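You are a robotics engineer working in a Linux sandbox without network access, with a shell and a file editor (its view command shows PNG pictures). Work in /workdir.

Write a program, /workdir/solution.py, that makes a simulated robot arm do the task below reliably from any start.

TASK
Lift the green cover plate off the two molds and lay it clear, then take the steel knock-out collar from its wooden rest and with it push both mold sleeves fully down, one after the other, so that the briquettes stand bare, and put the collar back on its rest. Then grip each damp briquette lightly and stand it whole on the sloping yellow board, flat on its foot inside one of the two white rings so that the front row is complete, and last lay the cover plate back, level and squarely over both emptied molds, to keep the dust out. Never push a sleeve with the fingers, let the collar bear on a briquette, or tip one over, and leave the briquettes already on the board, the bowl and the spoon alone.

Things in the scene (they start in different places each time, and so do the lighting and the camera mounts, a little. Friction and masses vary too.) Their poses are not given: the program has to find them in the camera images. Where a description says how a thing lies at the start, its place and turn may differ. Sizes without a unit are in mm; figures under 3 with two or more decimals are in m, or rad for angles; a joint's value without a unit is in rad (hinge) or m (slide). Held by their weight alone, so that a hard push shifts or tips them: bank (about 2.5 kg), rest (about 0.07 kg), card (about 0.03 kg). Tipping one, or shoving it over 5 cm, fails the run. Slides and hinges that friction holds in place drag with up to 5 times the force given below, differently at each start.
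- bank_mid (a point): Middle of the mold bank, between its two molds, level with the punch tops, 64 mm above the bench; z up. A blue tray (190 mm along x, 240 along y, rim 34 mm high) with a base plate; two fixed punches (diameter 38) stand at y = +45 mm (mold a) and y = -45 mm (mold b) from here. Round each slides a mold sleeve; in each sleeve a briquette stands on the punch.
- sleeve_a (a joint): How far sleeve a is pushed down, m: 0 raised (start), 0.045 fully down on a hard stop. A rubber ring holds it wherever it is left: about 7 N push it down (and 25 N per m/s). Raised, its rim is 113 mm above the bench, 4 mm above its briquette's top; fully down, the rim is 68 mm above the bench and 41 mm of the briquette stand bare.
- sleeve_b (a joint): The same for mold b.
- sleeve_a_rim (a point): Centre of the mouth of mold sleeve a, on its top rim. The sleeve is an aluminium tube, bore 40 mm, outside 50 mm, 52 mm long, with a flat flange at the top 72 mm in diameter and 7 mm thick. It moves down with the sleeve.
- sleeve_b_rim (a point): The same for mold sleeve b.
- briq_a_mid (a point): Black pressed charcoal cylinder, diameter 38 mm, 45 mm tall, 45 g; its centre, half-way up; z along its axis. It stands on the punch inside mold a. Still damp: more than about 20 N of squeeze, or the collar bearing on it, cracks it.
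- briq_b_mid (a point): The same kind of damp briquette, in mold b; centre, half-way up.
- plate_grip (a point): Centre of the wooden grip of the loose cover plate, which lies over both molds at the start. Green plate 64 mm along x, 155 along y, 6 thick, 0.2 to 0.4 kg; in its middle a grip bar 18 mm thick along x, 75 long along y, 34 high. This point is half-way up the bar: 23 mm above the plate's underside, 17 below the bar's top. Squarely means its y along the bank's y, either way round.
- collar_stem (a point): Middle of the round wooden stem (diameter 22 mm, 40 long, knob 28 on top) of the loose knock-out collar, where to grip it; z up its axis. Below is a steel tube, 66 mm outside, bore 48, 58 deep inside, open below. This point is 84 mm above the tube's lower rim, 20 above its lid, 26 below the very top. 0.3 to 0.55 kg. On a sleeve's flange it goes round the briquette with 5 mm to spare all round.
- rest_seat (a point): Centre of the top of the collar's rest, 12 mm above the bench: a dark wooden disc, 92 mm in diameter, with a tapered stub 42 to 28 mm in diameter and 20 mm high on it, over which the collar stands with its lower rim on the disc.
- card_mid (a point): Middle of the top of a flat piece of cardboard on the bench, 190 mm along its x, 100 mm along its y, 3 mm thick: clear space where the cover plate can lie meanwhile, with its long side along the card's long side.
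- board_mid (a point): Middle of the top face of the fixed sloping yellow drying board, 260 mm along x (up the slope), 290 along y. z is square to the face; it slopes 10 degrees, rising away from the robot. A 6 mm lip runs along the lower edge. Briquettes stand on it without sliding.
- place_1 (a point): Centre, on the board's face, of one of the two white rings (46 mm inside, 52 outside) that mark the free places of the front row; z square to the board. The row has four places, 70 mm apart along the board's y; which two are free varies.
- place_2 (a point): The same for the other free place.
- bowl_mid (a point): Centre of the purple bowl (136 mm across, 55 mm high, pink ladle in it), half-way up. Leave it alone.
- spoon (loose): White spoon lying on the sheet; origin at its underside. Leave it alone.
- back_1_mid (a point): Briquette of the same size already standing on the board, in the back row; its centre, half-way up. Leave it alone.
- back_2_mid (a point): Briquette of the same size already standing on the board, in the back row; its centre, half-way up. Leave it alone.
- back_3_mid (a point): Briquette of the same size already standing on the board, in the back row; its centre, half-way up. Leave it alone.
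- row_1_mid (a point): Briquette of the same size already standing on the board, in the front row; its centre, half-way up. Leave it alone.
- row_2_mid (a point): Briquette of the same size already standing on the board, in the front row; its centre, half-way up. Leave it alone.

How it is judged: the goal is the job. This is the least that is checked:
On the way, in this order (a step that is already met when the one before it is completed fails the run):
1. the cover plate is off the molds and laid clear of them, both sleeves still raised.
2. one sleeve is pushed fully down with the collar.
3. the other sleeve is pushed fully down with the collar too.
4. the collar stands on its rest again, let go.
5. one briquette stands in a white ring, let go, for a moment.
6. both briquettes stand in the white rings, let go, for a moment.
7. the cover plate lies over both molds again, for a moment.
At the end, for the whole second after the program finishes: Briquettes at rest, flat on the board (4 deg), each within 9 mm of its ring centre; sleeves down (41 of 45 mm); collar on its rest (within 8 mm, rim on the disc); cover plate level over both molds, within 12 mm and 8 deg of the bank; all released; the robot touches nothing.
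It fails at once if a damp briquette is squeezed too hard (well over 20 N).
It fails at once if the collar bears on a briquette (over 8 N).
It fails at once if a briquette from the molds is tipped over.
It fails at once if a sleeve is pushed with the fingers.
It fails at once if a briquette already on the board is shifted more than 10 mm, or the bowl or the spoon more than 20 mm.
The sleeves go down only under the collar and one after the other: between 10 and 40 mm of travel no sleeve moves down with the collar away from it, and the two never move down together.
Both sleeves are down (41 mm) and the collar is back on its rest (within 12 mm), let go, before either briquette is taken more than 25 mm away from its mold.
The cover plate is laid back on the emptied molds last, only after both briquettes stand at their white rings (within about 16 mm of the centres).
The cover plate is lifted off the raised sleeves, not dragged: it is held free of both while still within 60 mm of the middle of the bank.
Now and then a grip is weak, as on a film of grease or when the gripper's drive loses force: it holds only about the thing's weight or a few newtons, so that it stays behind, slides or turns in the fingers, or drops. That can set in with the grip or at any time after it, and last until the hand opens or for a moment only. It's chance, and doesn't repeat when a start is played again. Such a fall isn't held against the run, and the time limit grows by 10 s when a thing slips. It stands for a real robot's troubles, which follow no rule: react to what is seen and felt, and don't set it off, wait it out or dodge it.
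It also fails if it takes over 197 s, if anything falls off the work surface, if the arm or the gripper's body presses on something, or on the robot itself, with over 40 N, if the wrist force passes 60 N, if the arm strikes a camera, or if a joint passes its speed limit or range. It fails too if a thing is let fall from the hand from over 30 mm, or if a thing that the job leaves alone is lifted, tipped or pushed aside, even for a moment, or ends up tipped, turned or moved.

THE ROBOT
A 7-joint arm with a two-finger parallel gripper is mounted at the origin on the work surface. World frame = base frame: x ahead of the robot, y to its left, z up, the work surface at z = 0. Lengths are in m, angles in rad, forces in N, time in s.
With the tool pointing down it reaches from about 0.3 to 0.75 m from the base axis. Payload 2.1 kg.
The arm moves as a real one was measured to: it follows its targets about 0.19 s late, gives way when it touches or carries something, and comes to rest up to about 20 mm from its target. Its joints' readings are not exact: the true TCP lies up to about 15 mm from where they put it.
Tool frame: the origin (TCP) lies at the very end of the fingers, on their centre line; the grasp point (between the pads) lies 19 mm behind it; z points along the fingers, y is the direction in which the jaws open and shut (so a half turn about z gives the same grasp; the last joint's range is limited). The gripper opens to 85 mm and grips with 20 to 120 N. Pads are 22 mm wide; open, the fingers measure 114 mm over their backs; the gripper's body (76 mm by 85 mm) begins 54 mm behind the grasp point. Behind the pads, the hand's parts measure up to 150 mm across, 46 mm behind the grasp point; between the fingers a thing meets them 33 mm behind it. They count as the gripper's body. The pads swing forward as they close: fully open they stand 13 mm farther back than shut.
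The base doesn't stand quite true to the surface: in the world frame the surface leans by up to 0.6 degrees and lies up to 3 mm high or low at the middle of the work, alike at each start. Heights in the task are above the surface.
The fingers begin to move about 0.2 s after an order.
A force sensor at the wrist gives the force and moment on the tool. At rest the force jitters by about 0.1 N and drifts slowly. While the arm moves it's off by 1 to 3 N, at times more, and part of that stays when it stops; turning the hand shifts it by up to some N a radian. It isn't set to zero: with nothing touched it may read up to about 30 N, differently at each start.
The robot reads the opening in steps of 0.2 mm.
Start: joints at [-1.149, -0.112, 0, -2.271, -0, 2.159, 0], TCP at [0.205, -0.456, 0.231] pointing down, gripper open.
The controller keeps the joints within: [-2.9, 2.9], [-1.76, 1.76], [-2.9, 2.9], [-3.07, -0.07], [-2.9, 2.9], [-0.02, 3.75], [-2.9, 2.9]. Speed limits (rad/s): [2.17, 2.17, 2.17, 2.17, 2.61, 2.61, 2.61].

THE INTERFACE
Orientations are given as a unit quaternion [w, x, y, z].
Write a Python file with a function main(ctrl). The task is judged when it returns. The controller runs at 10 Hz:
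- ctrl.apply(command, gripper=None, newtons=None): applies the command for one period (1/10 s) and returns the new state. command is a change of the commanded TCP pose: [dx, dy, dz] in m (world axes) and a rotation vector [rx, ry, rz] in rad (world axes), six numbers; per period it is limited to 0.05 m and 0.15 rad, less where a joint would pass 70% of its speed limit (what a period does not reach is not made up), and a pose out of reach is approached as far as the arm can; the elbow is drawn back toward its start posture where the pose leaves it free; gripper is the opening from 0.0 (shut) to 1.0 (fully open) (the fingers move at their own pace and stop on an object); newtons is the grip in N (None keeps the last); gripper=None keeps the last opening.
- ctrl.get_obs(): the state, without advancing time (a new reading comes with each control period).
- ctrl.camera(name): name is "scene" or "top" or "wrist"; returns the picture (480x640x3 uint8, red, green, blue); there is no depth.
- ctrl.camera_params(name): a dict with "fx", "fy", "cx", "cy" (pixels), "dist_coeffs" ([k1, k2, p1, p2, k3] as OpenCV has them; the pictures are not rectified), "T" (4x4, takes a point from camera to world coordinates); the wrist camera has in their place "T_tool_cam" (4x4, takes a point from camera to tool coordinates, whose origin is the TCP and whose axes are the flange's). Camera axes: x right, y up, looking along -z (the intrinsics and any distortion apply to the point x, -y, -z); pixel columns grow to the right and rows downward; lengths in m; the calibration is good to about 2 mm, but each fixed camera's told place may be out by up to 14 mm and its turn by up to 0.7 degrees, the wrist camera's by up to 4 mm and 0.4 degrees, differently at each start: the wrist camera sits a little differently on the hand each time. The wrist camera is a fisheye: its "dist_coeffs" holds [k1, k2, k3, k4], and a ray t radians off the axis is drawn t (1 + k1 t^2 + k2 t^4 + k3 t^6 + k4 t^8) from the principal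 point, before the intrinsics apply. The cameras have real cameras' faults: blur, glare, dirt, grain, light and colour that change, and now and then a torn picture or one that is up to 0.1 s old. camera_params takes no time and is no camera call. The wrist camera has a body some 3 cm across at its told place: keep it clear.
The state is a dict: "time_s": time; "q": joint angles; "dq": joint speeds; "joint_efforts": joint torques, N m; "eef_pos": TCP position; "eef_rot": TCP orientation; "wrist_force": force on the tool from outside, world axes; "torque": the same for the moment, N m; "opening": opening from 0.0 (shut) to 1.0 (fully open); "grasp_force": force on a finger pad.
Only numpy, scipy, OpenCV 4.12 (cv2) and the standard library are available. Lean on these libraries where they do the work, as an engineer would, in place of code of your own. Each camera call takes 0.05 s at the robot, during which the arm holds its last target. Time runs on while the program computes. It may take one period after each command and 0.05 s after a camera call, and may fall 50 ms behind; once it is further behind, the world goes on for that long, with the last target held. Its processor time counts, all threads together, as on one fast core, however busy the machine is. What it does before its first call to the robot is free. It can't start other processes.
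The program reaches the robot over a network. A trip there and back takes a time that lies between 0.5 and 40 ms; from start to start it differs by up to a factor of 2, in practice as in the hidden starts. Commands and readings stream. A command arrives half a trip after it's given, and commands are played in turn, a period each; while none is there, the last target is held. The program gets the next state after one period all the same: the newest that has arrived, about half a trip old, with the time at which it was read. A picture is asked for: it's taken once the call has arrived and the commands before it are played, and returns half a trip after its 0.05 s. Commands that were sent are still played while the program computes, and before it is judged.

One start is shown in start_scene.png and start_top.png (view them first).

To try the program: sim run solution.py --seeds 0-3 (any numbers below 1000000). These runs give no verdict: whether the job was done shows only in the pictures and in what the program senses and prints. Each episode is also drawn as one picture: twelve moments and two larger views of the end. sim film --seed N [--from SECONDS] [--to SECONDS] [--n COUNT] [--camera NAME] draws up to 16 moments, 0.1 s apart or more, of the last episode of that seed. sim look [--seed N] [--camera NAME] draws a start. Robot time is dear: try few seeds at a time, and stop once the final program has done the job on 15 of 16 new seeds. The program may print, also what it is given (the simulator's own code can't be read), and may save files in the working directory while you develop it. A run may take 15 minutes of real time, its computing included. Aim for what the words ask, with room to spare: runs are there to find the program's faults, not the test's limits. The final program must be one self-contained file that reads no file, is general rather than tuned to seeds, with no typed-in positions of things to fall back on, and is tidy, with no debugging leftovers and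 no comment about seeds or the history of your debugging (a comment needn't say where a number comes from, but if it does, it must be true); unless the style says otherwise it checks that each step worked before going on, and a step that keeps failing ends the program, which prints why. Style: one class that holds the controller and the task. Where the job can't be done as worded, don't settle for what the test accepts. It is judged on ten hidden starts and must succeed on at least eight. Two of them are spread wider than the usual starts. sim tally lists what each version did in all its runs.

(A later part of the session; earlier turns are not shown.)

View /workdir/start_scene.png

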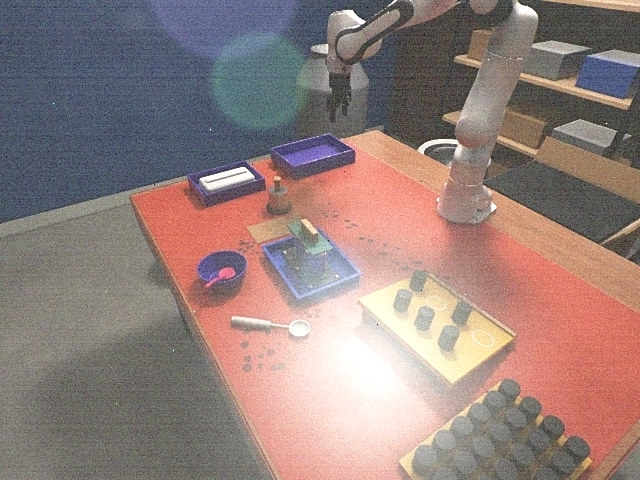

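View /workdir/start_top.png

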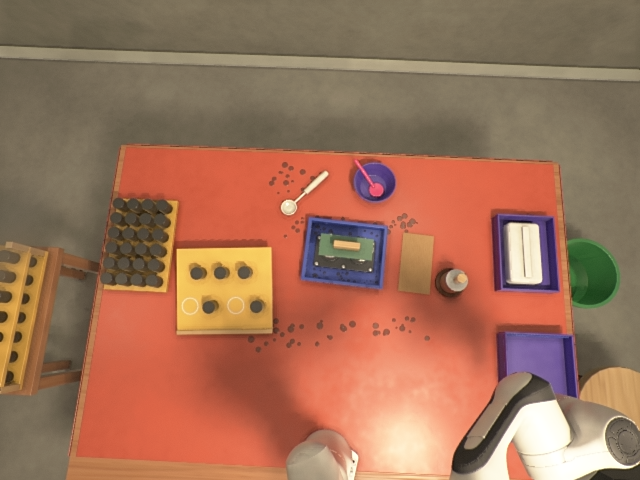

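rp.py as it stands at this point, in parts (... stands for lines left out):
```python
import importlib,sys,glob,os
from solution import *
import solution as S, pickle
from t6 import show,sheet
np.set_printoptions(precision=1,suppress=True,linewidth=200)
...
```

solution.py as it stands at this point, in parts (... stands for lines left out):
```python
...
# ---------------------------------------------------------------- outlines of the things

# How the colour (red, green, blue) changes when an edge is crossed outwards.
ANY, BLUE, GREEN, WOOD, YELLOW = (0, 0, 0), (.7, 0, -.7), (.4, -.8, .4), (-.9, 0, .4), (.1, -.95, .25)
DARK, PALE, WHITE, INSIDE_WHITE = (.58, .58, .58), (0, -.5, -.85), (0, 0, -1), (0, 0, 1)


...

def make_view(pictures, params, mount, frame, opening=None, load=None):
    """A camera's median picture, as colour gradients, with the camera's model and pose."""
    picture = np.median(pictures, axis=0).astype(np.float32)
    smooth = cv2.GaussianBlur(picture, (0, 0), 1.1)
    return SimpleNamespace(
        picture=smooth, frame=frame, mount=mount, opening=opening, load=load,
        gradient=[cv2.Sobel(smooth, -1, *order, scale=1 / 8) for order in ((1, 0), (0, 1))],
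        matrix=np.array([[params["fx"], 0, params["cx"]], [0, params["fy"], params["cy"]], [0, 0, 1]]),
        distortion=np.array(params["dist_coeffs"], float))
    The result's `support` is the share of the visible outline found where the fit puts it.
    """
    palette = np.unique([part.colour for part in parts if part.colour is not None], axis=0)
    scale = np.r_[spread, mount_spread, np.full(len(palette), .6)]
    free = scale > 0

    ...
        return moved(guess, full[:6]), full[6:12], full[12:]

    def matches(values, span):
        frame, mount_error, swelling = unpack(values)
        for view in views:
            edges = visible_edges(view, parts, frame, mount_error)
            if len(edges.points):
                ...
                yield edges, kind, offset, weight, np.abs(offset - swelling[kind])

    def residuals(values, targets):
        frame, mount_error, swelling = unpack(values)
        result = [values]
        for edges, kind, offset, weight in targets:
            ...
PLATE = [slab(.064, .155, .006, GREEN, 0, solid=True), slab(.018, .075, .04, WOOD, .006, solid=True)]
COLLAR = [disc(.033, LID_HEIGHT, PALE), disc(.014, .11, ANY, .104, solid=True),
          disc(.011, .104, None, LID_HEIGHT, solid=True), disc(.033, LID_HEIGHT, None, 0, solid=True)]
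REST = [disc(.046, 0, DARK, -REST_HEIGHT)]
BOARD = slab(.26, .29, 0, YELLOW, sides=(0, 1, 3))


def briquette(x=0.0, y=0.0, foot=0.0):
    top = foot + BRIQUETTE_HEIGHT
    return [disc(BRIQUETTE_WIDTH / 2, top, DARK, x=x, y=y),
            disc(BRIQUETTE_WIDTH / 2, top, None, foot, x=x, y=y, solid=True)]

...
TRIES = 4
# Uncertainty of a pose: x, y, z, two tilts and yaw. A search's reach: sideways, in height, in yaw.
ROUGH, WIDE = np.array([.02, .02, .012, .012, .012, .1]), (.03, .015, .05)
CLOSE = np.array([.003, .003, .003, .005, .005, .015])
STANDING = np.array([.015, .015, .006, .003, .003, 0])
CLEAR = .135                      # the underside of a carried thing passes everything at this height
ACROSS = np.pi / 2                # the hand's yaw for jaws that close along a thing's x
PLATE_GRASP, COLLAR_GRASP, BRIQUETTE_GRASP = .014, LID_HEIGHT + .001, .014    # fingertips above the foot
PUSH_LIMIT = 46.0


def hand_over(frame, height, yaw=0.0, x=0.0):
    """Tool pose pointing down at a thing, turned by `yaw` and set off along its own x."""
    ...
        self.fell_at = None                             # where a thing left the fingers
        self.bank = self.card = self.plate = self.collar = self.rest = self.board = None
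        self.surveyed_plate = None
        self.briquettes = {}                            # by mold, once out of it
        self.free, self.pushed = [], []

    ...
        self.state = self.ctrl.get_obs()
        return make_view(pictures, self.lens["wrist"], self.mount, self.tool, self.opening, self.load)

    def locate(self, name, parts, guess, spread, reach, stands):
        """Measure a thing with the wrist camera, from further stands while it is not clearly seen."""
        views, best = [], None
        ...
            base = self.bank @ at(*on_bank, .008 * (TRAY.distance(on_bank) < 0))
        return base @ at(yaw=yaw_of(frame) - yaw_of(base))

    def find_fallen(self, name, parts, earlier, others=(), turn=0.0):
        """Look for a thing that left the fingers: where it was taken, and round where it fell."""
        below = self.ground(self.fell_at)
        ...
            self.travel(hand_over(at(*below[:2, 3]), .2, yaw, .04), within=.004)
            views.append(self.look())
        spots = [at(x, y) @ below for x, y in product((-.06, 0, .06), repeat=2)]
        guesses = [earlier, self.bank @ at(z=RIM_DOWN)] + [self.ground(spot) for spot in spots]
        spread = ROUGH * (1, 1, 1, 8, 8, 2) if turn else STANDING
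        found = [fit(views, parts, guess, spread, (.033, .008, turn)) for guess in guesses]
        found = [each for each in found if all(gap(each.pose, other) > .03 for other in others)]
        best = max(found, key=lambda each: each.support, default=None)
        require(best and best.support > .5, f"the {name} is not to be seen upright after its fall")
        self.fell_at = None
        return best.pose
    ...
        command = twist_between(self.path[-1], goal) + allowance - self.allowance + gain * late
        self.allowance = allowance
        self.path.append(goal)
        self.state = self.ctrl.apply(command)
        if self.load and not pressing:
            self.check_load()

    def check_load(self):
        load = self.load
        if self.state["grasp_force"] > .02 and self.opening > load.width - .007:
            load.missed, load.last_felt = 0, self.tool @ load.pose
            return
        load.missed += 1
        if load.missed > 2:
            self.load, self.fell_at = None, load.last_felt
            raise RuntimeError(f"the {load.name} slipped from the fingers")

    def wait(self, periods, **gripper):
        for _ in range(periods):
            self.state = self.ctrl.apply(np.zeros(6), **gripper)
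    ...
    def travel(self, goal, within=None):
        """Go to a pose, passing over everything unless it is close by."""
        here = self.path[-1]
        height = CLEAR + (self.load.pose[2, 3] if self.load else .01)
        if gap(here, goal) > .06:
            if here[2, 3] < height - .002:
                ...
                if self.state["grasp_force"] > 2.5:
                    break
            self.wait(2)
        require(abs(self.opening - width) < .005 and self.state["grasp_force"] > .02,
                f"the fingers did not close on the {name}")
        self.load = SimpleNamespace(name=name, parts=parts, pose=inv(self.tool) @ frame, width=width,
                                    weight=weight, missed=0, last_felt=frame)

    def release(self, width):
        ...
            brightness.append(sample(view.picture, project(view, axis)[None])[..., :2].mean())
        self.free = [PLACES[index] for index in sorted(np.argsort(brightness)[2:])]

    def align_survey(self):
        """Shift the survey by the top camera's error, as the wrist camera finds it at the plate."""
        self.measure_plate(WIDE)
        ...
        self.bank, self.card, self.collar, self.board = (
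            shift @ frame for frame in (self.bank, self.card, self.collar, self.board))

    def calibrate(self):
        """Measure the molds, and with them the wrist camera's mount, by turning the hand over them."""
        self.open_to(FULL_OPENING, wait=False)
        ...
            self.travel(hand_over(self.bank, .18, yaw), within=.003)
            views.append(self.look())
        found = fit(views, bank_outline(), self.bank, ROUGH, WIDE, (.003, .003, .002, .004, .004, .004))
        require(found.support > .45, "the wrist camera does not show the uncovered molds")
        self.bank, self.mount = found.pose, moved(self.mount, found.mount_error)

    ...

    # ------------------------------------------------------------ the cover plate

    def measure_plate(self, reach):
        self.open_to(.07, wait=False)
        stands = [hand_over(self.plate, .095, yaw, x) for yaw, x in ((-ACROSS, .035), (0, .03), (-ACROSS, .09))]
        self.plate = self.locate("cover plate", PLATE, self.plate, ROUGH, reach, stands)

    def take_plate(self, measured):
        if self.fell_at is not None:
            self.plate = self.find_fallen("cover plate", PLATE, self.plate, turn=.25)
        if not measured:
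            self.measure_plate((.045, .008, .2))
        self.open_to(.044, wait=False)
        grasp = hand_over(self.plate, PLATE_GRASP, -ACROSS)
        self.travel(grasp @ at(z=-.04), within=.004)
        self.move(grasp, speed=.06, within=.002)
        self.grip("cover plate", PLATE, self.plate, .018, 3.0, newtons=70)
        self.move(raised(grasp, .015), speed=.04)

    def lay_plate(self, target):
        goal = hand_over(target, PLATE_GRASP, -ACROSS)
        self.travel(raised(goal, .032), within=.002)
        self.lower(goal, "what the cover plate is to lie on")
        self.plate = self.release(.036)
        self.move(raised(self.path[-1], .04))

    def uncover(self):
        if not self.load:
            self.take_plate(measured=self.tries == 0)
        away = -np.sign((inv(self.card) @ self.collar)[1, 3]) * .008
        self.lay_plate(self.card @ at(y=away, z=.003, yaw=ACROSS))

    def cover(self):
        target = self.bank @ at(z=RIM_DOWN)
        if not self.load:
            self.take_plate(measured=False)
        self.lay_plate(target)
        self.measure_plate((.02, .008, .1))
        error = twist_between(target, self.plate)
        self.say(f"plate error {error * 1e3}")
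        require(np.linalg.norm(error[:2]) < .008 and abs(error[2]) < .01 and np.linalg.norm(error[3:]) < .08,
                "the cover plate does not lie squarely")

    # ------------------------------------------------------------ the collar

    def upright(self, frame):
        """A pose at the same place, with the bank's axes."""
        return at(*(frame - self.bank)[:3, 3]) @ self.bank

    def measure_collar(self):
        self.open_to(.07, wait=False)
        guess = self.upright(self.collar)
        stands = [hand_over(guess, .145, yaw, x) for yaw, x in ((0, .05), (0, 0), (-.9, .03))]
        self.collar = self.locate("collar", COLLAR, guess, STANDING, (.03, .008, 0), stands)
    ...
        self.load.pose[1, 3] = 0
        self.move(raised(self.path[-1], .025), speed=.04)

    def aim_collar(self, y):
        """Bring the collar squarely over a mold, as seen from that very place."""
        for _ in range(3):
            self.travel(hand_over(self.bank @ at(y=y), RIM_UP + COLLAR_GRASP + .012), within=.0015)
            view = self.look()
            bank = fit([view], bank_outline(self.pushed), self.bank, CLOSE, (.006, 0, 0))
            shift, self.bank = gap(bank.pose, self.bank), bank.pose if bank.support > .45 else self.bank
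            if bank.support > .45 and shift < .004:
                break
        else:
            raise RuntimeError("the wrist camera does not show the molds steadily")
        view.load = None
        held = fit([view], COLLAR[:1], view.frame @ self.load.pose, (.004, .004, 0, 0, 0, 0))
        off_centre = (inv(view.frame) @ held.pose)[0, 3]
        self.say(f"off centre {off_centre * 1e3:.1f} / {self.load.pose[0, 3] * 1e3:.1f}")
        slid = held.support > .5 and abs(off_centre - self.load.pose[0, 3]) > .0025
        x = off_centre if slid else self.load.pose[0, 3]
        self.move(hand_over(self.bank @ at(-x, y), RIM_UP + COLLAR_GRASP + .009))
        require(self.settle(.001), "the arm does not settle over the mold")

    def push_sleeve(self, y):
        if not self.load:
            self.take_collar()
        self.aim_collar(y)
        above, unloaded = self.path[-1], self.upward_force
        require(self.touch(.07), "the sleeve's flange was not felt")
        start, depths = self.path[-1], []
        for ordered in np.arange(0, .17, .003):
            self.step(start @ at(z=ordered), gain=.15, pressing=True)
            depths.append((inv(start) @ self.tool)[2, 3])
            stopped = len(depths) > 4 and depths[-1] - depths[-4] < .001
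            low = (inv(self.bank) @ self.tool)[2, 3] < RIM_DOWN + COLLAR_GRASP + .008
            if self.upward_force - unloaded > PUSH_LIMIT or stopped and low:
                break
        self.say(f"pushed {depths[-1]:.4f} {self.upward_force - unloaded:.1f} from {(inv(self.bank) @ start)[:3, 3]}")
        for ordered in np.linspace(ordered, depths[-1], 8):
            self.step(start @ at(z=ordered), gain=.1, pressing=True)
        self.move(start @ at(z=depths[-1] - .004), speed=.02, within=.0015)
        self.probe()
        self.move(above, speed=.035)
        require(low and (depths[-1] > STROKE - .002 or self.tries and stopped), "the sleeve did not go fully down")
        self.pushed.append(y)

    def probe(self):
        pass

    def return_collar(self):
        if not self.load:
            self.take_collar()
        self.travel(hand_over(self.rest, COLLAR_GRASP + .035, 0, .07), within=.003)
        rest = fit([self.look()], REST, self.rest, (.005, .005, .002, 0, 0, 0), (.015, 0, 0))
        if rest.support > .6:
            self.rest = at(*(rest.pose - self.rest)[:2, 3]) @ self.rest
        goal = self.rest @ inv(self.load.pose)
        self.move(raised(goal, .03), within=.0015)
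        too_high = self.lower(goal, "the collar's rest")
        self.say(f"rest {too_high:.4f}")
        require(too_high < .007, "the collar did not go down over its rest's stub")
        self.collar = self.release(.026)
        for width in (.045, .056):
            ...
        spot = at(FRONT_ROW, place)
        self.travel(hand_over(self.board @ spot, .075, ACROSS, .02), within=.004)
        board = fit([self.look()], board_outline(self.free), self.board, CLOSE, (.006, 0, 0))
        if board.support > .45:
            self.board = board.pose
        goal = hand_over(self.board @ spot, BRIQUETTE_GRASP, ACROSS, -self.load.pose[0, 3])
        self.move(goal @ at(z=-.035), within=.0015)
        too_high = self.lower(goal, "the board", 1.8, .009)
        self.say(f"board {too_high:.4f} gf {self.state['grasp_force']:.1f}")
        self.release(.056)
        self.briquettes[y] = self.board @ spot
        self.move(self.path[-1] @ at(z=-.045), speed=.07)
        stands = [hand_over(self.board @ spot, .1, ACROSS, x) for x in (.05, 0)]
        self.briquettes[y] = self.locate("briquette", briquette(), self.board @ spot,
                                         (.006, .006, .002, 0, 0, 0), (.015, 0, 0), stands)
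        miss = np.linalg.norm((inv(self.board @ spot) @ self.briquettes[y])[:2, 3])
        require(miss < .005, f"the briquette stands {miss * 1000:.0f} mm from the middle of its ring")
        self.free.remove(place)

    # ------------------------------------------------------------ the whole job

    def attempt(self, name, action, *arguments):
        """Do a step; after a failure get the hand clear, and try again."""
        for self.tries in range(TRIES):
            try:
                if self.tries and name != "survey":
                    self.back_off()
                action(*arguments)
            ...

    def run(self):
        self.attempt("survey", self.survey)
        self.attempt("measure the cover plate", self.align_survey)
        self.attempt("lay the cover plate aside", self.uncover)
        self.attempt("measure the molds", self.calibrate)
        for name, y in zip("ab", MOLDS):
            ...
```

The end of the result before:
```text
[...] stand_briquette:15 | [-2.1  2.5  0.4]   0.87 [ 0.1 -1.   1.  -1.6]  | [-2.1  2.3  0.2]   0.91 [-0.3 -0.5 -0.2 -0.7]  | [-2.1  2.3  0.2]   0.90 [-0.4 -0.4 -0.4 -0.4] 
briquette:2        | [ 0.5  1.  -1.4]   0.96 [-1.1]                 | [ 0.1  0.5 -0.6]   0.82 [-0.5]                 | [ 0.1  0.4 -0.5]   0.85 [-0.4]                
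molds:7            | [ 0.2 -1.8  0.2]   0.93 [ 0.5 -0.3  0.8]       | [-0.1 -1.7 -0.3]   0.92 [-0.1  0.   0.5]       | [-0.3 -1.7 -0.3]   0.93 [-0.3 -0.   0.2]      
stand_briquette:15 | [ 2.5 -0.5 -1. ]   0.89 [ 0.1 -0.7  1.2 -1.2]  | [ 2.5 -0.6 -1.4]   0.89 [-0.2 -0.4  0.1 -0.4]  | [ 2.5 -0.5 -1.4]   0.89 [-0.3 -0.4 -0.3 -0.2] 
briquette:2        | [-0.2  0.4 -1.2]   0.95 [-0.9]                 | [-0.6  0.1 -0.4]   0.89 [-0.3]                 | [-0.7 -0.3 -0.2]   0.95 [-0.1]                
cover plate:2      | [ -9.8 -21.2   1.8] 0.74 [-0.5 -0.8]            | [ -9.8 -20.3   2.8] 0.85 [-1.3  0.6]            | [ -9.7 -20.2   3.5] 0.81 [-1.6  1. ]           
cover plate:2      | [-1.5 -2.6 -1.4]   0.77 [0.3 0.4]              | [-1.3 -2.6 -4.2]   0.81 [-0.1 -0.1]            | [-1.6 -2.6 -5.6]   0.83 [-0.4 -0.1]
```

```bash
cd /workdir; sim film --seed 13 --from 18 --to 138 --n 16 --camera top; sim film --seed 10 --from 18 --to 138 --n 16 --camera top; python3 -c "
import cv2,numpy as np,glob,os
for f in sorted(glob.glob('pics/part_*'),key=os.path.getmtime)[-2:]:
  im=cv2.imread(f).astype(float);h,w=im.shape[0]//4,im.shape[1]//4
  for k in range(16):
    t=im[k//4*h:k//4*h+h,k%4*w:k%4*w+w][70:160,178:225];B,G,R=t.transpose(2,0,1);g=np.clip(G-np.maximum(R,B)-3,0,10);c=np.clip(G-B-25,0,10)
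    y,x=np.mgrid[:90,:47];print(18+8*k,int(g.sum()),np.round([(g*x).sum()/(g.sum()+1e-9),(g*y).sum()/(g.sum()+1e-9)],1),end=' | ')
  print()
"
```

```text
picture: /workdir/pics/part_3_13.png
picture: /workdir/pics/part_4_10.png
18 100 [23.3 41.7] | 26 302 [23.  38.5] | 34 88 [23.6 41.3] | 42 102 [23.8 41.6] | 50 105 [24. 41.] | 58 106 [24.2 41.2] | 66 132 [24.3 41.8] | 74 77 [24.5 39.6] | 82 82 [24.9 38.9] | 90 89 [25.3 29.1] | 98 294 [25.1 40.1] | 106 256 [25.2 39.7] | 114 258 [25.3 39.9] | 122 100 [25.5 39.1] | 130 258 [25.4 39.5] | 138 0 [0. 0.] | 
18 314 [19.5 45.1] | 26 304 [19.3 46.1] | 34 123 [19.2 37.4] | 42 253 [18.8 44.8] | 50 238 [18.5 45.2] | 58 233 [18.2 44.9] | 66 118 [17.7 52.3] | 74 129 [17.3 52.3] | 82 129 [17.3 52.3] | 90 49 [17.1 52.8] | 98 346 [17.4 46.9] | 106 127 [17.5 44.1] | 114 124 [17.4 44.5] | 122 126 [17.3 43.7] | 130 117 [17.  52.4] | 138 138 [17.2 46.1] |
```

```bash
cd /workdir; python3 - <<'E'
def rep(s,a,b):
    assert s.count(a)==1,(s.count(a),a); return s.replace(a,b)
s=open('p1.py').read()
s=rep(s,"""ANY, BLUE, GREEN, WOOD, YELLOW = (0, 0, 0), (.7, 0, -.7), (.4, -.8, .4), (-.9, 0, .4), (.1, -.95, .25)
DARK, PALE, WHITE, INSIDE_WHITE = (.58, .58, .58), (0, -.5, -.85), (0, 0, -1), (0, 0, 1)""",
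"""ANY, DARK, PALE = (0, 0, 0), (.58, .58, .58), (0, -.5, -.85)
BLUE, GREEN, YELLOW = (.7, 0, -.7), (.65, -.72, .2), (.1, -.95, .25)
WOOD, DARK_WOOD = (-.9, 0, .4), (.85, -.4, -.3)
WHITE, INSIDE_WHITE = (0, 0, -1), (0, 0, 1)""")
s=rep(s,"""    picture = np.median(pictures, axis=0).astype(np.float32)
    smooth = cv2.GaussianBlur(picture, (0, 0), 1.1)
    return SimpleNamespace(
        picture=smooth, frame=frame, mount=mount, opening=opening, load=load,
        gradient=[cv2.Sobel(smooth, -1, *order, scale=1 / 8) for order in ((1, 0), (0, 1))],""",
"""    picture = cv2.GaussianBlur(np.median(pictures, axis=0).astype(np.float32), (0, 0), .7)
    stretched = cv2.GaussianBlur(-135 * np.log(1 - picture / 275), (0, 0), .9)    # brings out edges in glare
    return SimpleNamespace(
        picture=picture, frame=frame, mount=mount, opening=opening, load=load,
        gradient=[cv2.Sobel(stretched, -1, *order, scale=1 / 8) for order in ((1, 0), (0, 1))],""")
s=rep(s,"np.full(len(palette), .6)","np.full(len(palette), .8)")
s=rep(s,"    frame, mount_error, swelling = unpack(values)\n    return SimpleNamespace(pose=frame, mount_error=mount_error, swelling=swelling,","    frame, mount_error, _ = unpack(values)\n    return SimpleNamespace(pose=frame, mount_error=mount_error,")
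open('p1.py','w').write(s)

s=open('p2.py').read()
s=rep(s,"REST = [disc(.046, 0, DARK,","REST = [disc(.046, 0, DARK_WOOD,")
s=rep(s,"""    top = foot + BRIQUETTE_HEIGHT
    return [disc(BRIQUETTE_WIDTH / 2, top, DARK, x=x, y=y),""","""    \"\"\"A briquette, whose dark top looks a little smaller than it is.\"\"\"
    top = foot + BRIQUETTE_HEIGHT
    return [disc(BRIQUETTE_WIDTH / 2 - .0007, top, DARK, x=x, y=y),""")
s=rep(s,"CLOSE = np.array([.003, .003, .003, .005, .005, .015])","CLOSE = np.array([.003, .003, .003, .003, .003, .015])")
s=rep(s,"CLEAR = .135 ","CLEAR = .145 ")
s=rep(s,"(self.load.pose[2, 3] if self.load else .01)","(self.load.pose[2, 3] if self.load else 0)")
s=rep(s,"""        self.briquettes = {}  ""","""        self.flanges = {}                               # by mold, the tool's pose at first touch
        self.briquettes = {}  """)
# locate
a=s.index("    def locate(");b=s.index("    def find_fallen")
s=s[:a]+'''    def inspect(self, parts, guess, spread, reach, stands):
        """The best fit of a thing in wrist views, from further stands while it is not clearly seen."""
        views, fits = [], []
        for stand in stands:
            self.travel(stand, within=.004)
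            views.append(self.look())
            fits.append(fit(views[-1:], parts, guess, spread, reach))
            if len(views) > 1:
                fits.append(fit(views, parts, guess, spread, reach))
            best = max(fits, key=lambda each: each.support)
            if best.support > CLEARLY_SEEN:
                break
        return best

    def locate(self, name, *inspection):
        found = self.inspect(*inspection)
        require(found.support > SEEN, f"the wrist camera does not show the {name}")
        return found.pose

    def ground(self, frame):
        """The pose in which a thing would stand on what lies under the given pose."""
        on_board, on_bank = ((inv(base) @ frame)[:2, 3] for base in (self.board, self.bank))
        if BOARD.distance(on_board) < 0:
            base = self.board @ at(*on_board)
        elif PLATE[0].distance(on_bank) < 0:
            base = self.bank @ at(*on_bank, RIM_DOWN if MOLDS[int(on_bank[1] < 0)] in self.pushed else RIM_UP)
        else:
            base = self.bank @ at(*on_bank, .008 * (TRAY.distance(on_bank) < 0))
        return base @ at(yaw=yaw_of(frame) - yaw_of(base))

'''+s[b:]
s=rep(s,"guesses = [earlier, self.bank @ at(z=RIM_DOWN)] + ","guesses = [earlier] + ")
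s=rep(s,"best and best.support > .5,","best and best.support > CLEARLY_SEEN,")
s=rep(s,"PUSH_LIMIT = 46.0\n","PUSH_LIMIT = 46.0\nSEEN, CLEARLY_SEEN = .4, .55      # shares of an outline that a fit has found\n")
s=rep(s,"require(found.support > .45, \"the wrist camera does not show the uncovered","require(found.support > CLEARLY_SEEN, \"the wrist camera does not show the uncovered")
# load check
a=s.index("    def check_load");b=s.index("    def wait(")
s=s[:a]+'''    def check_load(self):
        """Close further on a load that is hardly felt; stop if the fingers then find nothing."""
        if self.opening < self.load.width - .007:
            name, self.fell_at, self.load = self.load.name, self.load.last_felt, None
            raise RuntimeError(f"the {name} slipped from the fingers")
        if self.state["grasp_force"] > 2.5:
            self.load.last_felt = self.tool @ self.load.pose
        else:
            self.load.order = 0.0

'''+s[b:]
s=rep(s,"        self.state = self.ctrl.apply(command)\n        if self.load and not pressing:","        self.state = self.ctrl.apply(command, gripper=self.load.order if self.load else None)\n        if self.load and not pressing:")
s=rep(s,"""        require(abs(self.opening - width) < .005 and self.state["grasp_force"] > .02,
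                f"the fingers did not close on the {name}")""","""        require(abs(self.opening - width) < .005, f"the fingers did not close on the {name}")
        require(self.state["grasp_force"] > .2 * (newtons or 20), f"the grip on the {name} is too weak")""")
s=rep(s,"weight=weight, missed=0, last_felt=frame","weight=weight, order=None, last_felt=frame")
# plate
a=s.index("    def align_survey");b=s.index("    def calibrate")
s=s[:a]+s[b:]
a=s.index("    def measure_plate");b=s.index("    # ------------------------------------------------------------ the collar")
s=s[:a]+'''    def measure_plate(self, reach):
        self.open_to(.07, wait=False)
        height = max(.095, CLEAR - self.plate[2, 3])
        stands = [hand_over(self.plate, height, yaw, x) for yaw, x in ((-ACROSS, .035), (0, .03), (-ACROSS, .09))]
        self.plate = self.locate("cover plate", PLATE, self.plate, ROUGH, reach, stands)
        if self.surveyed_plate is not None:
            # The top camera's error, found at the plate, is much the same for everything else.
            shift, self.surveyed_plate = at(*(self.plate - self.surveyed_plate)[:3, 3]), None
            self.bank, self.card, self.collar, self.board = (
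                shift @ frame for frame in (self.bank, self.card, self.collar, self.board))

    def take_plate(self, reach):
        if self.fell_at is not None:
            self.plate = self.find_fallen("cover plate", PLATE, self.plate, turn=.25)
        self.measure_plate(reach)
        self.open_to(.04, wait=False)
        grasp = hand_over(self.plate, PLATE_GRASP, -ACROSS)
        self.travel(grasp @ at(z=-.04), within=.003)
        self.move(grasp, speed=.06, within=.002)
        self.grip("cover plate", PLATE, self.plate, .018, 3.0, newtons=70)
        self.move(raised(grasp, .015), speed=.04)

    def lay_plate(self, target):
        goal = hand_over(target, PLATE_GRASP, -ACROSS)
        self.travel(raised(goal, .032), within=.002)
        self.lower(goal, "what the cover plate is to lie on")
        self.plate = self.release(.034)
        self.move(raised(self.path[-1], .04))

    def uncover(self):
        """Lay the plate on the card, a little towards the roomier side, to which it then creeps."""
        def room(side):
            spot = self.card @ at(y=.03 * side)
            return min(TRAY.distance((inv(self.bank) @ spot)[:2, 3]) - .035, gap(spot, self.collar) - .085)

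        if not self.load:
            self.take_plate(WIDE)
        self.lay_plate(self.card @ at(y=.007 * max((-1, 1), key=room), z=.003, yaw=ACROSS))

    def cover(self):
        target = self.bank @ at(z=RIM_DOWN)
        if not self.load:
            self.take_plate((.045, .008, .2))
        self.lay_plate(target)
        self.measure_plate((.02, .008, .1))
        error = twist_between(target, self.plate)
        require(gap(target, self.plate) < .008 and abs(error[2]) < .015 and np.linalg.norm(error[3:]) < .08,
                "the cover plate does not lie level and squarely")

'''+s[b:]
a=s.index("    def aim_collar");b=s.index("    def return_collar")
s=s[:a]+'''    def aim_collar(self, y):
        """Bring the collar squarely over a mold, as seen from that very place."""
        for _ in range(3):
            self.travel(hand_over(self.bank @ at(y=y), RIM_UP + COLLAR_GRASP + .012), within=.0015)
            view = self.look()
            bank = fit([view], bank_outline(self.pushed), self.bank, CLOSE, (.006, 0, 0))
            if bank.support > SEEN:
                shift, self.bank = gap(bank.pose, self.bank), bank.pose
                if shift < .004:
                    break
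        else:
            raise RuntimeError("the wrist camera does not show the molds steadily")
        view.load = None
        lid = fit([view], COLLAR[:1], view.frame @ self.load.pose, (.004, .004, 0, 0, 0, 0))
        seen_at = (inv(view.frame) @ lid.pose)[0, 3]
        if lid.support > CLEARLY_SEEN and abs(seen_at - self.load.pose[0, 3]) > .0025:
            self.say("the collar has shifted in the fingers")
            self.load.pose[0, 3] = seen_at
        self.move(hand_over(self.bank @ at(y=y), RIM_UP + COLLAR_GRASP + .009, 0, -self.load.pose[0, 3]))
        require(self.settle(.001) or self.settle(.0015), "the arm does not settle over the mold")

    def push_sleeve(self, y):
        if not self.load:
            self.take_collar()
        self.aim_collar(y)
        above, unloaded = self.path[-1], self.upward_force
        require(self.touch(.07), "the sleeve's flange was not felt")
        start, depths = self.path[-1], []
        first_touch = self.flanges.setdefault(y, start)
        for ordered in np.arange(0, .17, .003):
            self.step(start @ at(z=ordered), gain=.15, pressing=True)
            depths.append((inv(first_touch) @ self.tool)[2, 3])
            on_stop = len(depths) > 4 and depths[-4] + .001 > depths[-1] > STROKE - .002
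            if on_stop or self.upward_force - unloaded > PUSH_LIMIT:
                break
        reached = (inv(start) @ self.tool)[2, 3]
        for ordered in np.linspace(ordered, reached, 8):
            self.step(start @ at(z=ordered), gain=.1, pressing=True)
        self.move(start @ at(z=reached - .004), speed=.02, within=.0015)
        self.move(above, speed=.035)
        require(depths[-1] > STROKE - .002, f"the sleeve went down only {depths[-1] * 1000:.0f} mm")
        self.pushed.append(y)

'''+s[b:]
s=rep(s,"if rest.support > .6:","if rest.support > .7:")
s=rep(s,'        self.say(f"rest {too_high:.4f}")\n','')
s=rep(s,"if board.support > .45:","if board.support > SEEN:")
a=s.index('        too_high = self.lower(goal, "the board"');b=s.index("        self.free.remove(place)")
s=s[:a]+'''        too_high = self.lower(goal, "the board", 1.8, .009)
        self.release(.056)
        ring_pose = self.briquettes[y] = self.board @ spot
        self.move(self.path[-1] @ at(z=-.045), speed=.07)
        stands = [hand_over(ring_pose, .1, yaw, x) for yaw, x in ((ACROSS, .055), (.6, .055))]
        found = self.inspect(briquette(), ring_pose, (.006, .006, .002, 0, 0, 0), (.018, 0, 0), stands)
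        if found.support > CLEARLY_SEEN:
            self.briquettes[y] = found.pose
            miss = gap(found.pose, ring_pose)
            require(miss < .005, f"the briquette stands {miss * 1000:.0f} mm from the middle of its ring")
        else:
            require(abs(too_high) < .006, "the briquette is not seen in its ring, nor was it felt to stand flat")
            self.say("the briquette is hard to see, but was felt to stand on its foot")
'''+s[b:]
s=rep(s,"""        for self.tries in range(TRIES):
            try:
                if self.tries and name != "survey":""","""        for earlier_tries in range(TRIES):
            try:
                if earlier_tries:""")
s=rep(s,'        self.attempt("measure the cover plate", self.align_survey)\n','')
open('p2.py','w').write(s)
E
cat > x4.py <<'E'

_lower0=BriquetteJob.lower
def _lower(self,goal,onto,*a):
    r=_lower0(self,goal,onto,*a);print('   lower',onto,'%.1f'%(r*1e3),'gf %.1f'%self.state['grasp_force']);return r
BriquetteJob.lower=_lower
E
cat > mk.sh <<'E'
cat p1.py <(echo) p2.py > solution.py; cat solution.py x4.py rec.py dev_tail.py > dev.py
E
bash mk.sh; python3 -c "import solution"; time sim run dev.py --seeds 1-4 > o1.txt; grep -v "survey:" o1.txt
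```

```text
seed 1: ran (119.76 s, 2.4 s of it while the program computed)
  peaks (forces smoothed over 0.04 s; joint_speed as a share of its limit): {'wrist_N': 15.5, 'joint_speed': 0.7}
  printed:
       fit   4.6 inspect:2 [ 598.1 -117.9  117.    -0.4   -0.6    9.9] d [ 11.1 -28.5   4.   -4.2 -11.6 -24.7] sup 0.96 
       lower what the cover plate is to lie on -0.7 gf 68.8
      15.3 s  lay the cover plate aside: done
       fit  22.2 calibrate:7 [ 601.4 -114.6    3.    -0.3   -0.4   10. ] d [  3.1   1.8  -1.   -3.3  -7.  -22.2] sup 0.99 [-1.6 -2.1 -0.   2.8 -3.3 -0.3]
      22.0 s  measure the molds: done
       fit  24.8 inspect:4 [ 366.2 -373.8   13.    -0.3   -0.3   10. ] d [-2.9 -3.4 -3.  -0.3  0.5  0. ] sup 0.99 
       lower the collar's lid -0.0 gf 1.2
       fit  34.7 aim_collar:7 [ 601.4 -114.9    3.3   -0.4   -0.4   10. ] d [ 0.  -0.3  0.3 -1.6 -0.9  0.1] sup 0.97 
       fit  34.7 aim_collar:1 [593.  -70.2 127.6  -0.4  -0.1   9.9] d [-0.1  0.5  0.   0.   0.   0. ] sup 0.90 
      42.7 s  push sleeve a: done
       fit  44.6 aim_collar:8 [ 602.1 -115.     2.5   -0.4   -0.4   10. ] d [ 0.7 -0.1 -0.8 -0.2  0.5  0.4] sup 0.89 
       fit  44.6 aim_collar:1 [ 607.6 -157.4  126.9   -0.3   -0.    10.3] d [-0.2  0.6  0.   0.   0.   0. ] sup 0.90 
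      53.5 s  push sleeve b: done
       fit  56.5 return_collar:1 [ 366.  -374.6   15.9   -0.3   -0.3   10. ] d [-0.2 -0.7  1.2  0.   0.   0. ] sup 0.84 
       lower the collar's rest 1.0 gf 8.4
       fit  65.8 inspect:4 [ 367.4 -374.8   13.    -0.4   -0.3   10. ] d [-0.5  0.5 -2.8 -0.2  0.6  0. ] sup 1.00 
      65.8 s  return the collar: done
       fit  69.4 inspect:15 [496.6 277.4  50.4   0.2 -10.6  -4.9] d [  7.9  11.1  -3.7   3.2 -11.  -18.9] sup 0.91 
      69.2 s  measure the board: done
       fit  71.6 inspect:9 [ 600.8 -113.2    4.3   -0.4   -0.3   10.1] d [-1.2  1.8  1.7 -0.3  0.8  1. ] sup 0.92 
       fit  79.7 stand_briquette:15 [495.6 279.5  50.7   0.3 -10.6  -4.9] d [-1.1  2.1  0.3  1.1 -0.6 -0.1] sup 0.86 
       lower the board 0.2 gf 16.5
       fit  85.5 inspect:2 [453.5 317.4  42.8   0.3 -10.6  -4.9] d [-0.9 -0.8  0.2  0.   0.   0. ] sup 0.88 
      85.4 s  stand briquette a on the board: done
       fit  88.9 inspect:7 [ 601.  -113.3    2.8   -0.2   -0.3   10.3] d [ 0.2 -0.1 -1.4  2.3  1.2  3.7] sup 0.97 
       fit  97.0 stand_briquette:15 [497.7 279.6  49.3   0.3 -10.6  -5.1] d [ 2.2  0.1 -1.4  0.5  0.9 -2.4] sup 0.91 
       lower the board -0.1 gf 17.0
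       fit 103.0 inspect:2 [443.3 177.9  40.9   0.3 -10.6  -5.1] d [-1.2 -1.   0.5  0.   0.   0. ] sup 0.89 
     103.0 s  stand briquette b on the board: done
       fit 107.1 inspect:2 [ 575.8 -417.8   10.8    0.4    0.5  103.5] d [ -8.4 -21.9   3.9  -7.    3.5  59.3] sup 0.96 
       lower what the cover plate is to lie on 6.0 gf 69.8
       fit 118.3 inspect:2 [ 601.1 -115.1   71.4   -0.4   -0.7   10.3] d [-0.8 -2.6 -4.8 -4.2 -4.2 -0.7] sup 0.95 
     118.3 s  lay the cover plate back: done
    TAG 0.3431_0.0277
seed 2: ran (125.82 s, 2.53 s of it while the program computed)
  peaks (forces smoothed over 0.04 s; joint_speed as a share of its limit): {'wrist_N': 17.97, 'joint_speed': 0.68}
  printed:
       fit   4.4 inspect:2 [ 576.5 -201.8  116.    -0.6   -0.5  -12.1] d [ -7.9 -13.    3.  -12.   -6.6 -35. ] sup 0.95 
       lower what the cover plate is to lie on -0.2 gf 68.9
      15.7 s  lay the cover plate aside: done
       fit  21.8 calibrate:7 [ 577.1 -198.1    1.5   -0.4   -0.4  -11.9] d [  0.5   1.9  -1.5  -8.2  -4.8 -27. ] sup 0.91 [-3.5  0.4 -0.  -2.4 -0.8  0.1]
      21.6 s  measure the molds: done
       fit  24.5 inspect:4 [ 345.  -369.8   11.5   -0.4   -0.3  -11.9] d [ 1.  -2.8 -3.5 -0.4  0.7 -0. ] sup 0.98 
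       lower the collar's lid 1.4 gf 1.5
       fit  34.0 aim_collar:7 [ 576.5 -198.3    2.3   -0.4   -0.4  -11.8] d [-0.6 -0.2  0.8 -0.5 -0.3  2.5] sup 0.96 
       fit  34.0 aim_collar:1 [ 587.1 -153.6  126.5   -0.6   -0.2  -11.9] d [0.2 0.2 0.  0.  0.  0. ] sup 0.83 
      43.0 s  push sleeve a: done
       fit  45.8 aim_collar:8 [ 577.3 -198.8    2.8   -0.5   -0.4  -11.9] d [ 0.8 -0.6  0.5 -0.7 -0.  -1.7] sup 0.86 
       fit  45.8 aim_collar:1 [ 567.9 -239.8  127.5   -0.4   -0.3  -11.6] d [0.2 0.5 0.  0.  0.  0. ] sup 0.76 
      55.6 s  push sleeve b: done
       fit  58.5 return_collar:1 [ 344.6 -369.7   15.9   -0.4   -0.3  -11.9] d [-0.5  0.1  1.3  0.   0.   0. ] sup 0.62 
       lower the collar's rest -0.0 gf 87.9
       fit  67.4 inspect:4 [ 345.9 -370.9   11.1   -0.5   -0.3  -11.9] d [-0.1  0.1 -3.5 -0.6  0.9 -0. ] sup 0.98 
      67.3 s  return the collar: done
       fit  71.5 inspect:15 [533.1 340.1  50.9   0.4 -10.5   1.4] d [  8.    5.   -2.1   7.2  -8.4 -23.3] sup 0.91 
      71.3 s  measure the board: done
       fit  74.5 inspect:9 [ 575.9 -196.9    2.2   -0.3   -0.4  -11.9] d [-1.4  1.9 -0.7  2.2 -1.  -0.4] sup 0.90 
       fit  83.1 stand_briquette:15 [529.9 342.6  50.8   0.4 -10.6   1.2] d [-3.2  2.5 -0.1  0.3 -0.9 -5. ] sup 0.85 
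       lower the board -0.6 gf 17.2
       fit  89.0 inspect:2 [483.1 446.8  43.3   0.4 -10.6   1.2] d [-0.4  0.1  0.   0.   0.   0. ] sup 0.84 
      89.0 s  stand briquette a on the board: done
       fit  93.0 inspect:7 [ 576.8 -197.1    2.6    0.1   -0.3  -11.9] d [ 0.9 -0.1  0.4  7.9  1.3  0.9] sup 0.84 
       fit 102.0 stand_briquette:15 [531.4 342.2  51.1   0.5 -10.6   1.3] d [ 1.5 -0.4  0.4  1.4 -0.9  2.6] sup 0.82 
       lower the board -0.4 gf 16.8
       fit 108.0 inspect:2 [485.  375.4  43.    0.5 -10.6   1.3] d [-1.3 -0.8 -0.2  0.   0.   0. ] sup 0.84 
     108.0 s  stand briquette b on the board: done
       fit 112.6 inspect:2 [ 505.7 -430.6    7.5    0.     0.4   82.7] d [-12.  -15.4   1.7  -4.9   2.5  28.6] sup 0.81 
       lower what the cover plate is to lie on 2.7 gf 36.3
       fit 124.4 inspect:2 [ 576.5 -198.9   68.1   -0.2   -0.3  -12.2] d [-1.  -2.8 -4.9 -6.5  1.9 -7.5] sup 0.91 
     124.3 s  lay the cover plate back: done
    TAG 0.3480_-0.0048
seed 3: ran (124.82 s, 2.12 s of it while the program computed)
  peaks (forces smoothed over 0.04 s; joint_speed as a share of its limit): {'wrist_N': 18.28, 'joint_speed': 0.68}
  printed:
       fit   3.9 inspect:2 [ 565.2 -185.7  115.7   -0.7    0.2    0.5] d [ -0.4   0.3   2.7 -12.1   3.3 -23.4] sup 0.97 
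       lower what the cover plate is to lie on 0.6 gf 69.5
      15.0 s  lay the cover plate aside: done
       fit  21.9 calibrate:7 [ 566.1 -184.9    4.4   -0.5   -0.3    0.5] d [  2.    0.8   1.6  -9.   -4.7 -26.8] sup 0.93 [-0.1  0.3  0.   2.4 -1.5 -0. ]
      21.6 s  measure the molds: done
       fit  24.6 inspect:4 [ 407.8 -444.2   13.9   -0.5   -0.2    0.5] d [ 2.2 -6.5 -0.9 -0.   1.   0. ] sup 0.99 
       lower the collar's lid -0.6 gf 1.0
       fit  35.6 aim_collar:7 [ 566.  -185.4    4.    -0.5   -0.3    0.6] d [-0.1 -0.4 -0.4 -0.3 -1.3  0.8] sup 0.98 
       fit  35.6 aim_collar:1 [ 565.8 -140.1  128.9   -0.7   -0.3    0.7] d [ 0.5 -0.2  0.   0.   0.   0. ] sup 0.54 
      44.6 s  push sleeve a: done
       fit  46.4 aim_collar:8 [ 566.8 -185.4    4.6   -0.6   -0.4    0.6] d [ 0.9 -0.   0.6 -0.4 -0.4  1. ] sup 0.87 
       fit  46.5 aim_collar:1 [ 566.5 -227.7  128.1   -0.4   -0.1    0.8] d [0.9 0.5 0.  0.  0.  0. ] sup 0.58 
      56.4 s  push sleeve b: done
       fit  59.2 return_collar:1 [ 406.3 -444.5   16.7   -0.5   -0.2    0.5] d [-1.5 -0.3  1.6  0.   0.   0. ] sup 0.68 
       lower the collar's rest 0.0 gf 88.0
       fit  69.0 inspect:4 [ 409.  -444.6   13.9   -0.6   -0.3    0.6] d [-0.1  0.4 -1.3 -0.7  0.8 -0. ] sup 0.98 
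      69.0 s  return the collar: done
       fit  73.0 inspect:15 [542.7 265.4  51.1   0.3 -10.7   3. ] d [  9.    5.3  -1.6   6.  -12.6 -24.1] sup 0.91 
      72.8 s  measure the board: done
       fit  75.5 inspect:9 [ 565.2 -183.6    4.5   -0.3   -0.6    0.8] d [-1.7  1.8 -0.   4.1 -4.5  2.1] sup 0.94 
       fit  83.8 stand_briquette:15 [540.1 267.6  51.8   0.5 -10.8   2.9] d [-2.6  2.2  0.7  3.5 -1.3  0. ] sup 0.84 
       lower the board -0.1 gf 16.5
       fit  89.9 inspect:2 [488.8 369.8  44.6   0.5 -10.8   2.9] d [-1.5 -0.5  0.3  0.   0.   0. ] sup 0.91 
      89.8 s  stand briquette a on the board: done
       fit  93.6 inspect:7 [ 565.8 -183.4    4.6    0.    -0.5    0.5] d [ 0.7  0.2  0.   6.2  2.4 -4.2] sup 0.89 
       fit 102.0 stand_briquette:15 [542.3 267.2  52.2   0.6 -10.9   3. ] d [ 2.2 -0.4  0.4  2.3 -0.4  1.3] sup 0.83 
       lower the board -0.0 gf 16.4
       fit 107.8 inspect:2 [498.6 229.3  43.6   0.6 -10.9   3. ] d [-1.4 -0.7  0.3  0.   0.   0. ] sup 0.98 
     107.8 s  stand briquette b on the board: done
       fit 112.0 inspect:2 [ 598.  -413.9    9.     0.4    0.6   95.1] d [ -4.6 -18.7   2.9 -10.5   5.2  14.3] sup 0.84 
       lower what the cover plate is to lie on 1.9 gf 70.0
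       fit 123.4 inspect:2 [ 566.2 -183.1   70.9   -0.2   -0.3    0.8] d [-0.3 -1.5 -3.2 -9.7  5.7  5.2] sup 0.95 
     123.3 s  lay the cover plate back: done
    TAG 0.3761_-0.0080
seed 4: ran (118.63 s, 2.58 s of it while the program computed)
  peaks (forces smoothed over 0.04 s; joint_speed as a share of its limit): {'wrist_N': 18.7, 'joint_speed': 0.66}
  printed:
       fit   4.2 inspect:2 [ 464.5 -113.6  113.7   -0.3   -0.8  -11.6] d [ 12.  -12.6   0.7  -7.4 -12.3  -6.4] sup 0.91 
       lower what the cover plate is to lie on 0.5 gf 51.0
      15.6 s  lay the cover plate aside: done
       fit  22.3 calibrate:7 [ 465.3 -113.3   -1.3   -0.2   -0.4  -11.8] d [  2.1  -1.   -2.   -5.3  -6.1 -12.1] sup 0.99 [-0.2  0.1 -0.1  2.  -2.1  0. ]
      22.1 s  measure the molds: done
       fit  24.4 inspect:4 [ 350.9 -298.2   10.3   -0.2   -0.4  -11.8] d [-1.1 -9.6 -2.4  0.3 -0.1  0. ] sup 0.98 
       lower the collar's lid 2.5 gf 1.0
       fit  33.7 aim_collar:7 [ 465.2 -113.    -1.6   -0.2   -0.4  -11.9] d [-0.1  0.3 -0.3 -0.1 -0.2 -1.3] sup 1.00 
       fit  33.7 aim_collar:1 [472.7 -68.3 123.2  -0.3  -0.3 -11.6] d [-0.4  0.2  0.   0.   0.   0. ] sup 0.84 
      42.1 s  push sleeve a: done
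       fit  44.8 aim_collar:8 [ 465.6 -113.6   -0.9   -0.2   -0.4  -11.8] d [ 0.4 -0.6  0.7  0.9 -0.6  1. ] sup 0.95 
       fit  44.8 aim_collar:1 [ 454.5 -156.2  123.1   -0.4   -0.3  -11.8] d [-0.3  0.2  0.   0.   0.   0. ] sup 0.68 
      52.9 s  push sleeve b: done
       fit  55.7 return_collar:1 [ 353.5 -297.3   14.7   -0.2   -0.4  -11.8] d [2.6 0.9 0.1 0.  0.  0. ] sup 0.84 
       lower the collar's rest 0.1 gf 88.1
       fit  63.8 inspect:4 [ 354.1 -298.3   10.8   -0.2   -0.4  -11.8] d [-0.3  0.2 -4.  -0.1 -0.   0. ] sup 0.99 
      63.8 s  return the collar: done
       fit  67.7 inspect:15 [453.3 331.4  48.    0.2 -10.7   6. ] d [  2.8  10.3  -2.8   4.8 -11.  -10.1] sup 0.92 
      67.5 s  measure the board: done
       fit  70.3 inspect:9 [ 464.6 -112.2   -1.6   -0.3   -0.3  -11.8] d [-1.   1.4 -0.7 -2.1  2.7 -0. ] sup 0.93 
       fit  78.4 stand_briquette:15 [452.5 333.1  47.4   0.3 -10.7   6. ] d [-0.8  1.6 -0.6  1.1 -0.9 -0.7] sup 0.84 
       lower the board -1.5 gf 18.4
       fit  84.3 inspect:2 [404.6 362.9  39.5   0.3 -10.7   6. ] d [-0.3 -0.3  0.4  0.   0.   0. ] sup 0.95 
      84.3 s  stand briquette a on the board: done
       fit  87.8 inspect:7 [ 464.9 -112.9   -1.3   -0.2   -0.3  -11.6] d [ 0.3 -0.8  0.3  2.2  0.5  3.3] sup 0.95 
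       fit  96.0 stand_briquette:15 [453.1 333.   47.5   0.3 -10.8   6. ] d [ 0.6 -0.   0.1  1.4 -0.6  1.1] sup 0.88 
       lower the board -0.8 gf 17.9
       fit 102.1 inspect:2 [412.3 293.4  39.1   0.3 -10.8   6. ] d [-0.5 -0.2  0.2  0.   0.   0. ] sup 0.99 
     102.0 s  stand briquette b on the board: done
       fit 106.3 inspect:2 [ 491.5 -362.6    7.9   -0.5   -0.5   83. ] d [-16.1 -16.    4.1   6.3 -10.3  93.6] sup 0.97 
       lower what the cover plate is to lie on 6.5 gf 69.1
       fit 117.3 inspect:2 [ 464.6 -113.    66.8   -0.1   -0.8  -11.9] d [ -0.8  -1.8  -6.6  -2.8 -10.1  -2.4] sup 0.86 
     117.2 s  lay the cover plate back: done
    TAG 0.3615_-0.0027
seed 1 drawn, picture: /workdir/pics/film_38_1.png
seed 2 drawn, picture: /workdir/pics/film_38_2.png
seed 3 drawn, picture: /workdir/pics/film_38_3.png
seed 4 drawn, picture: /workdir/pics/film_38_4.png
4 run

real	3m39.614s
user	0m0.056s
sys	0m0.009s
```

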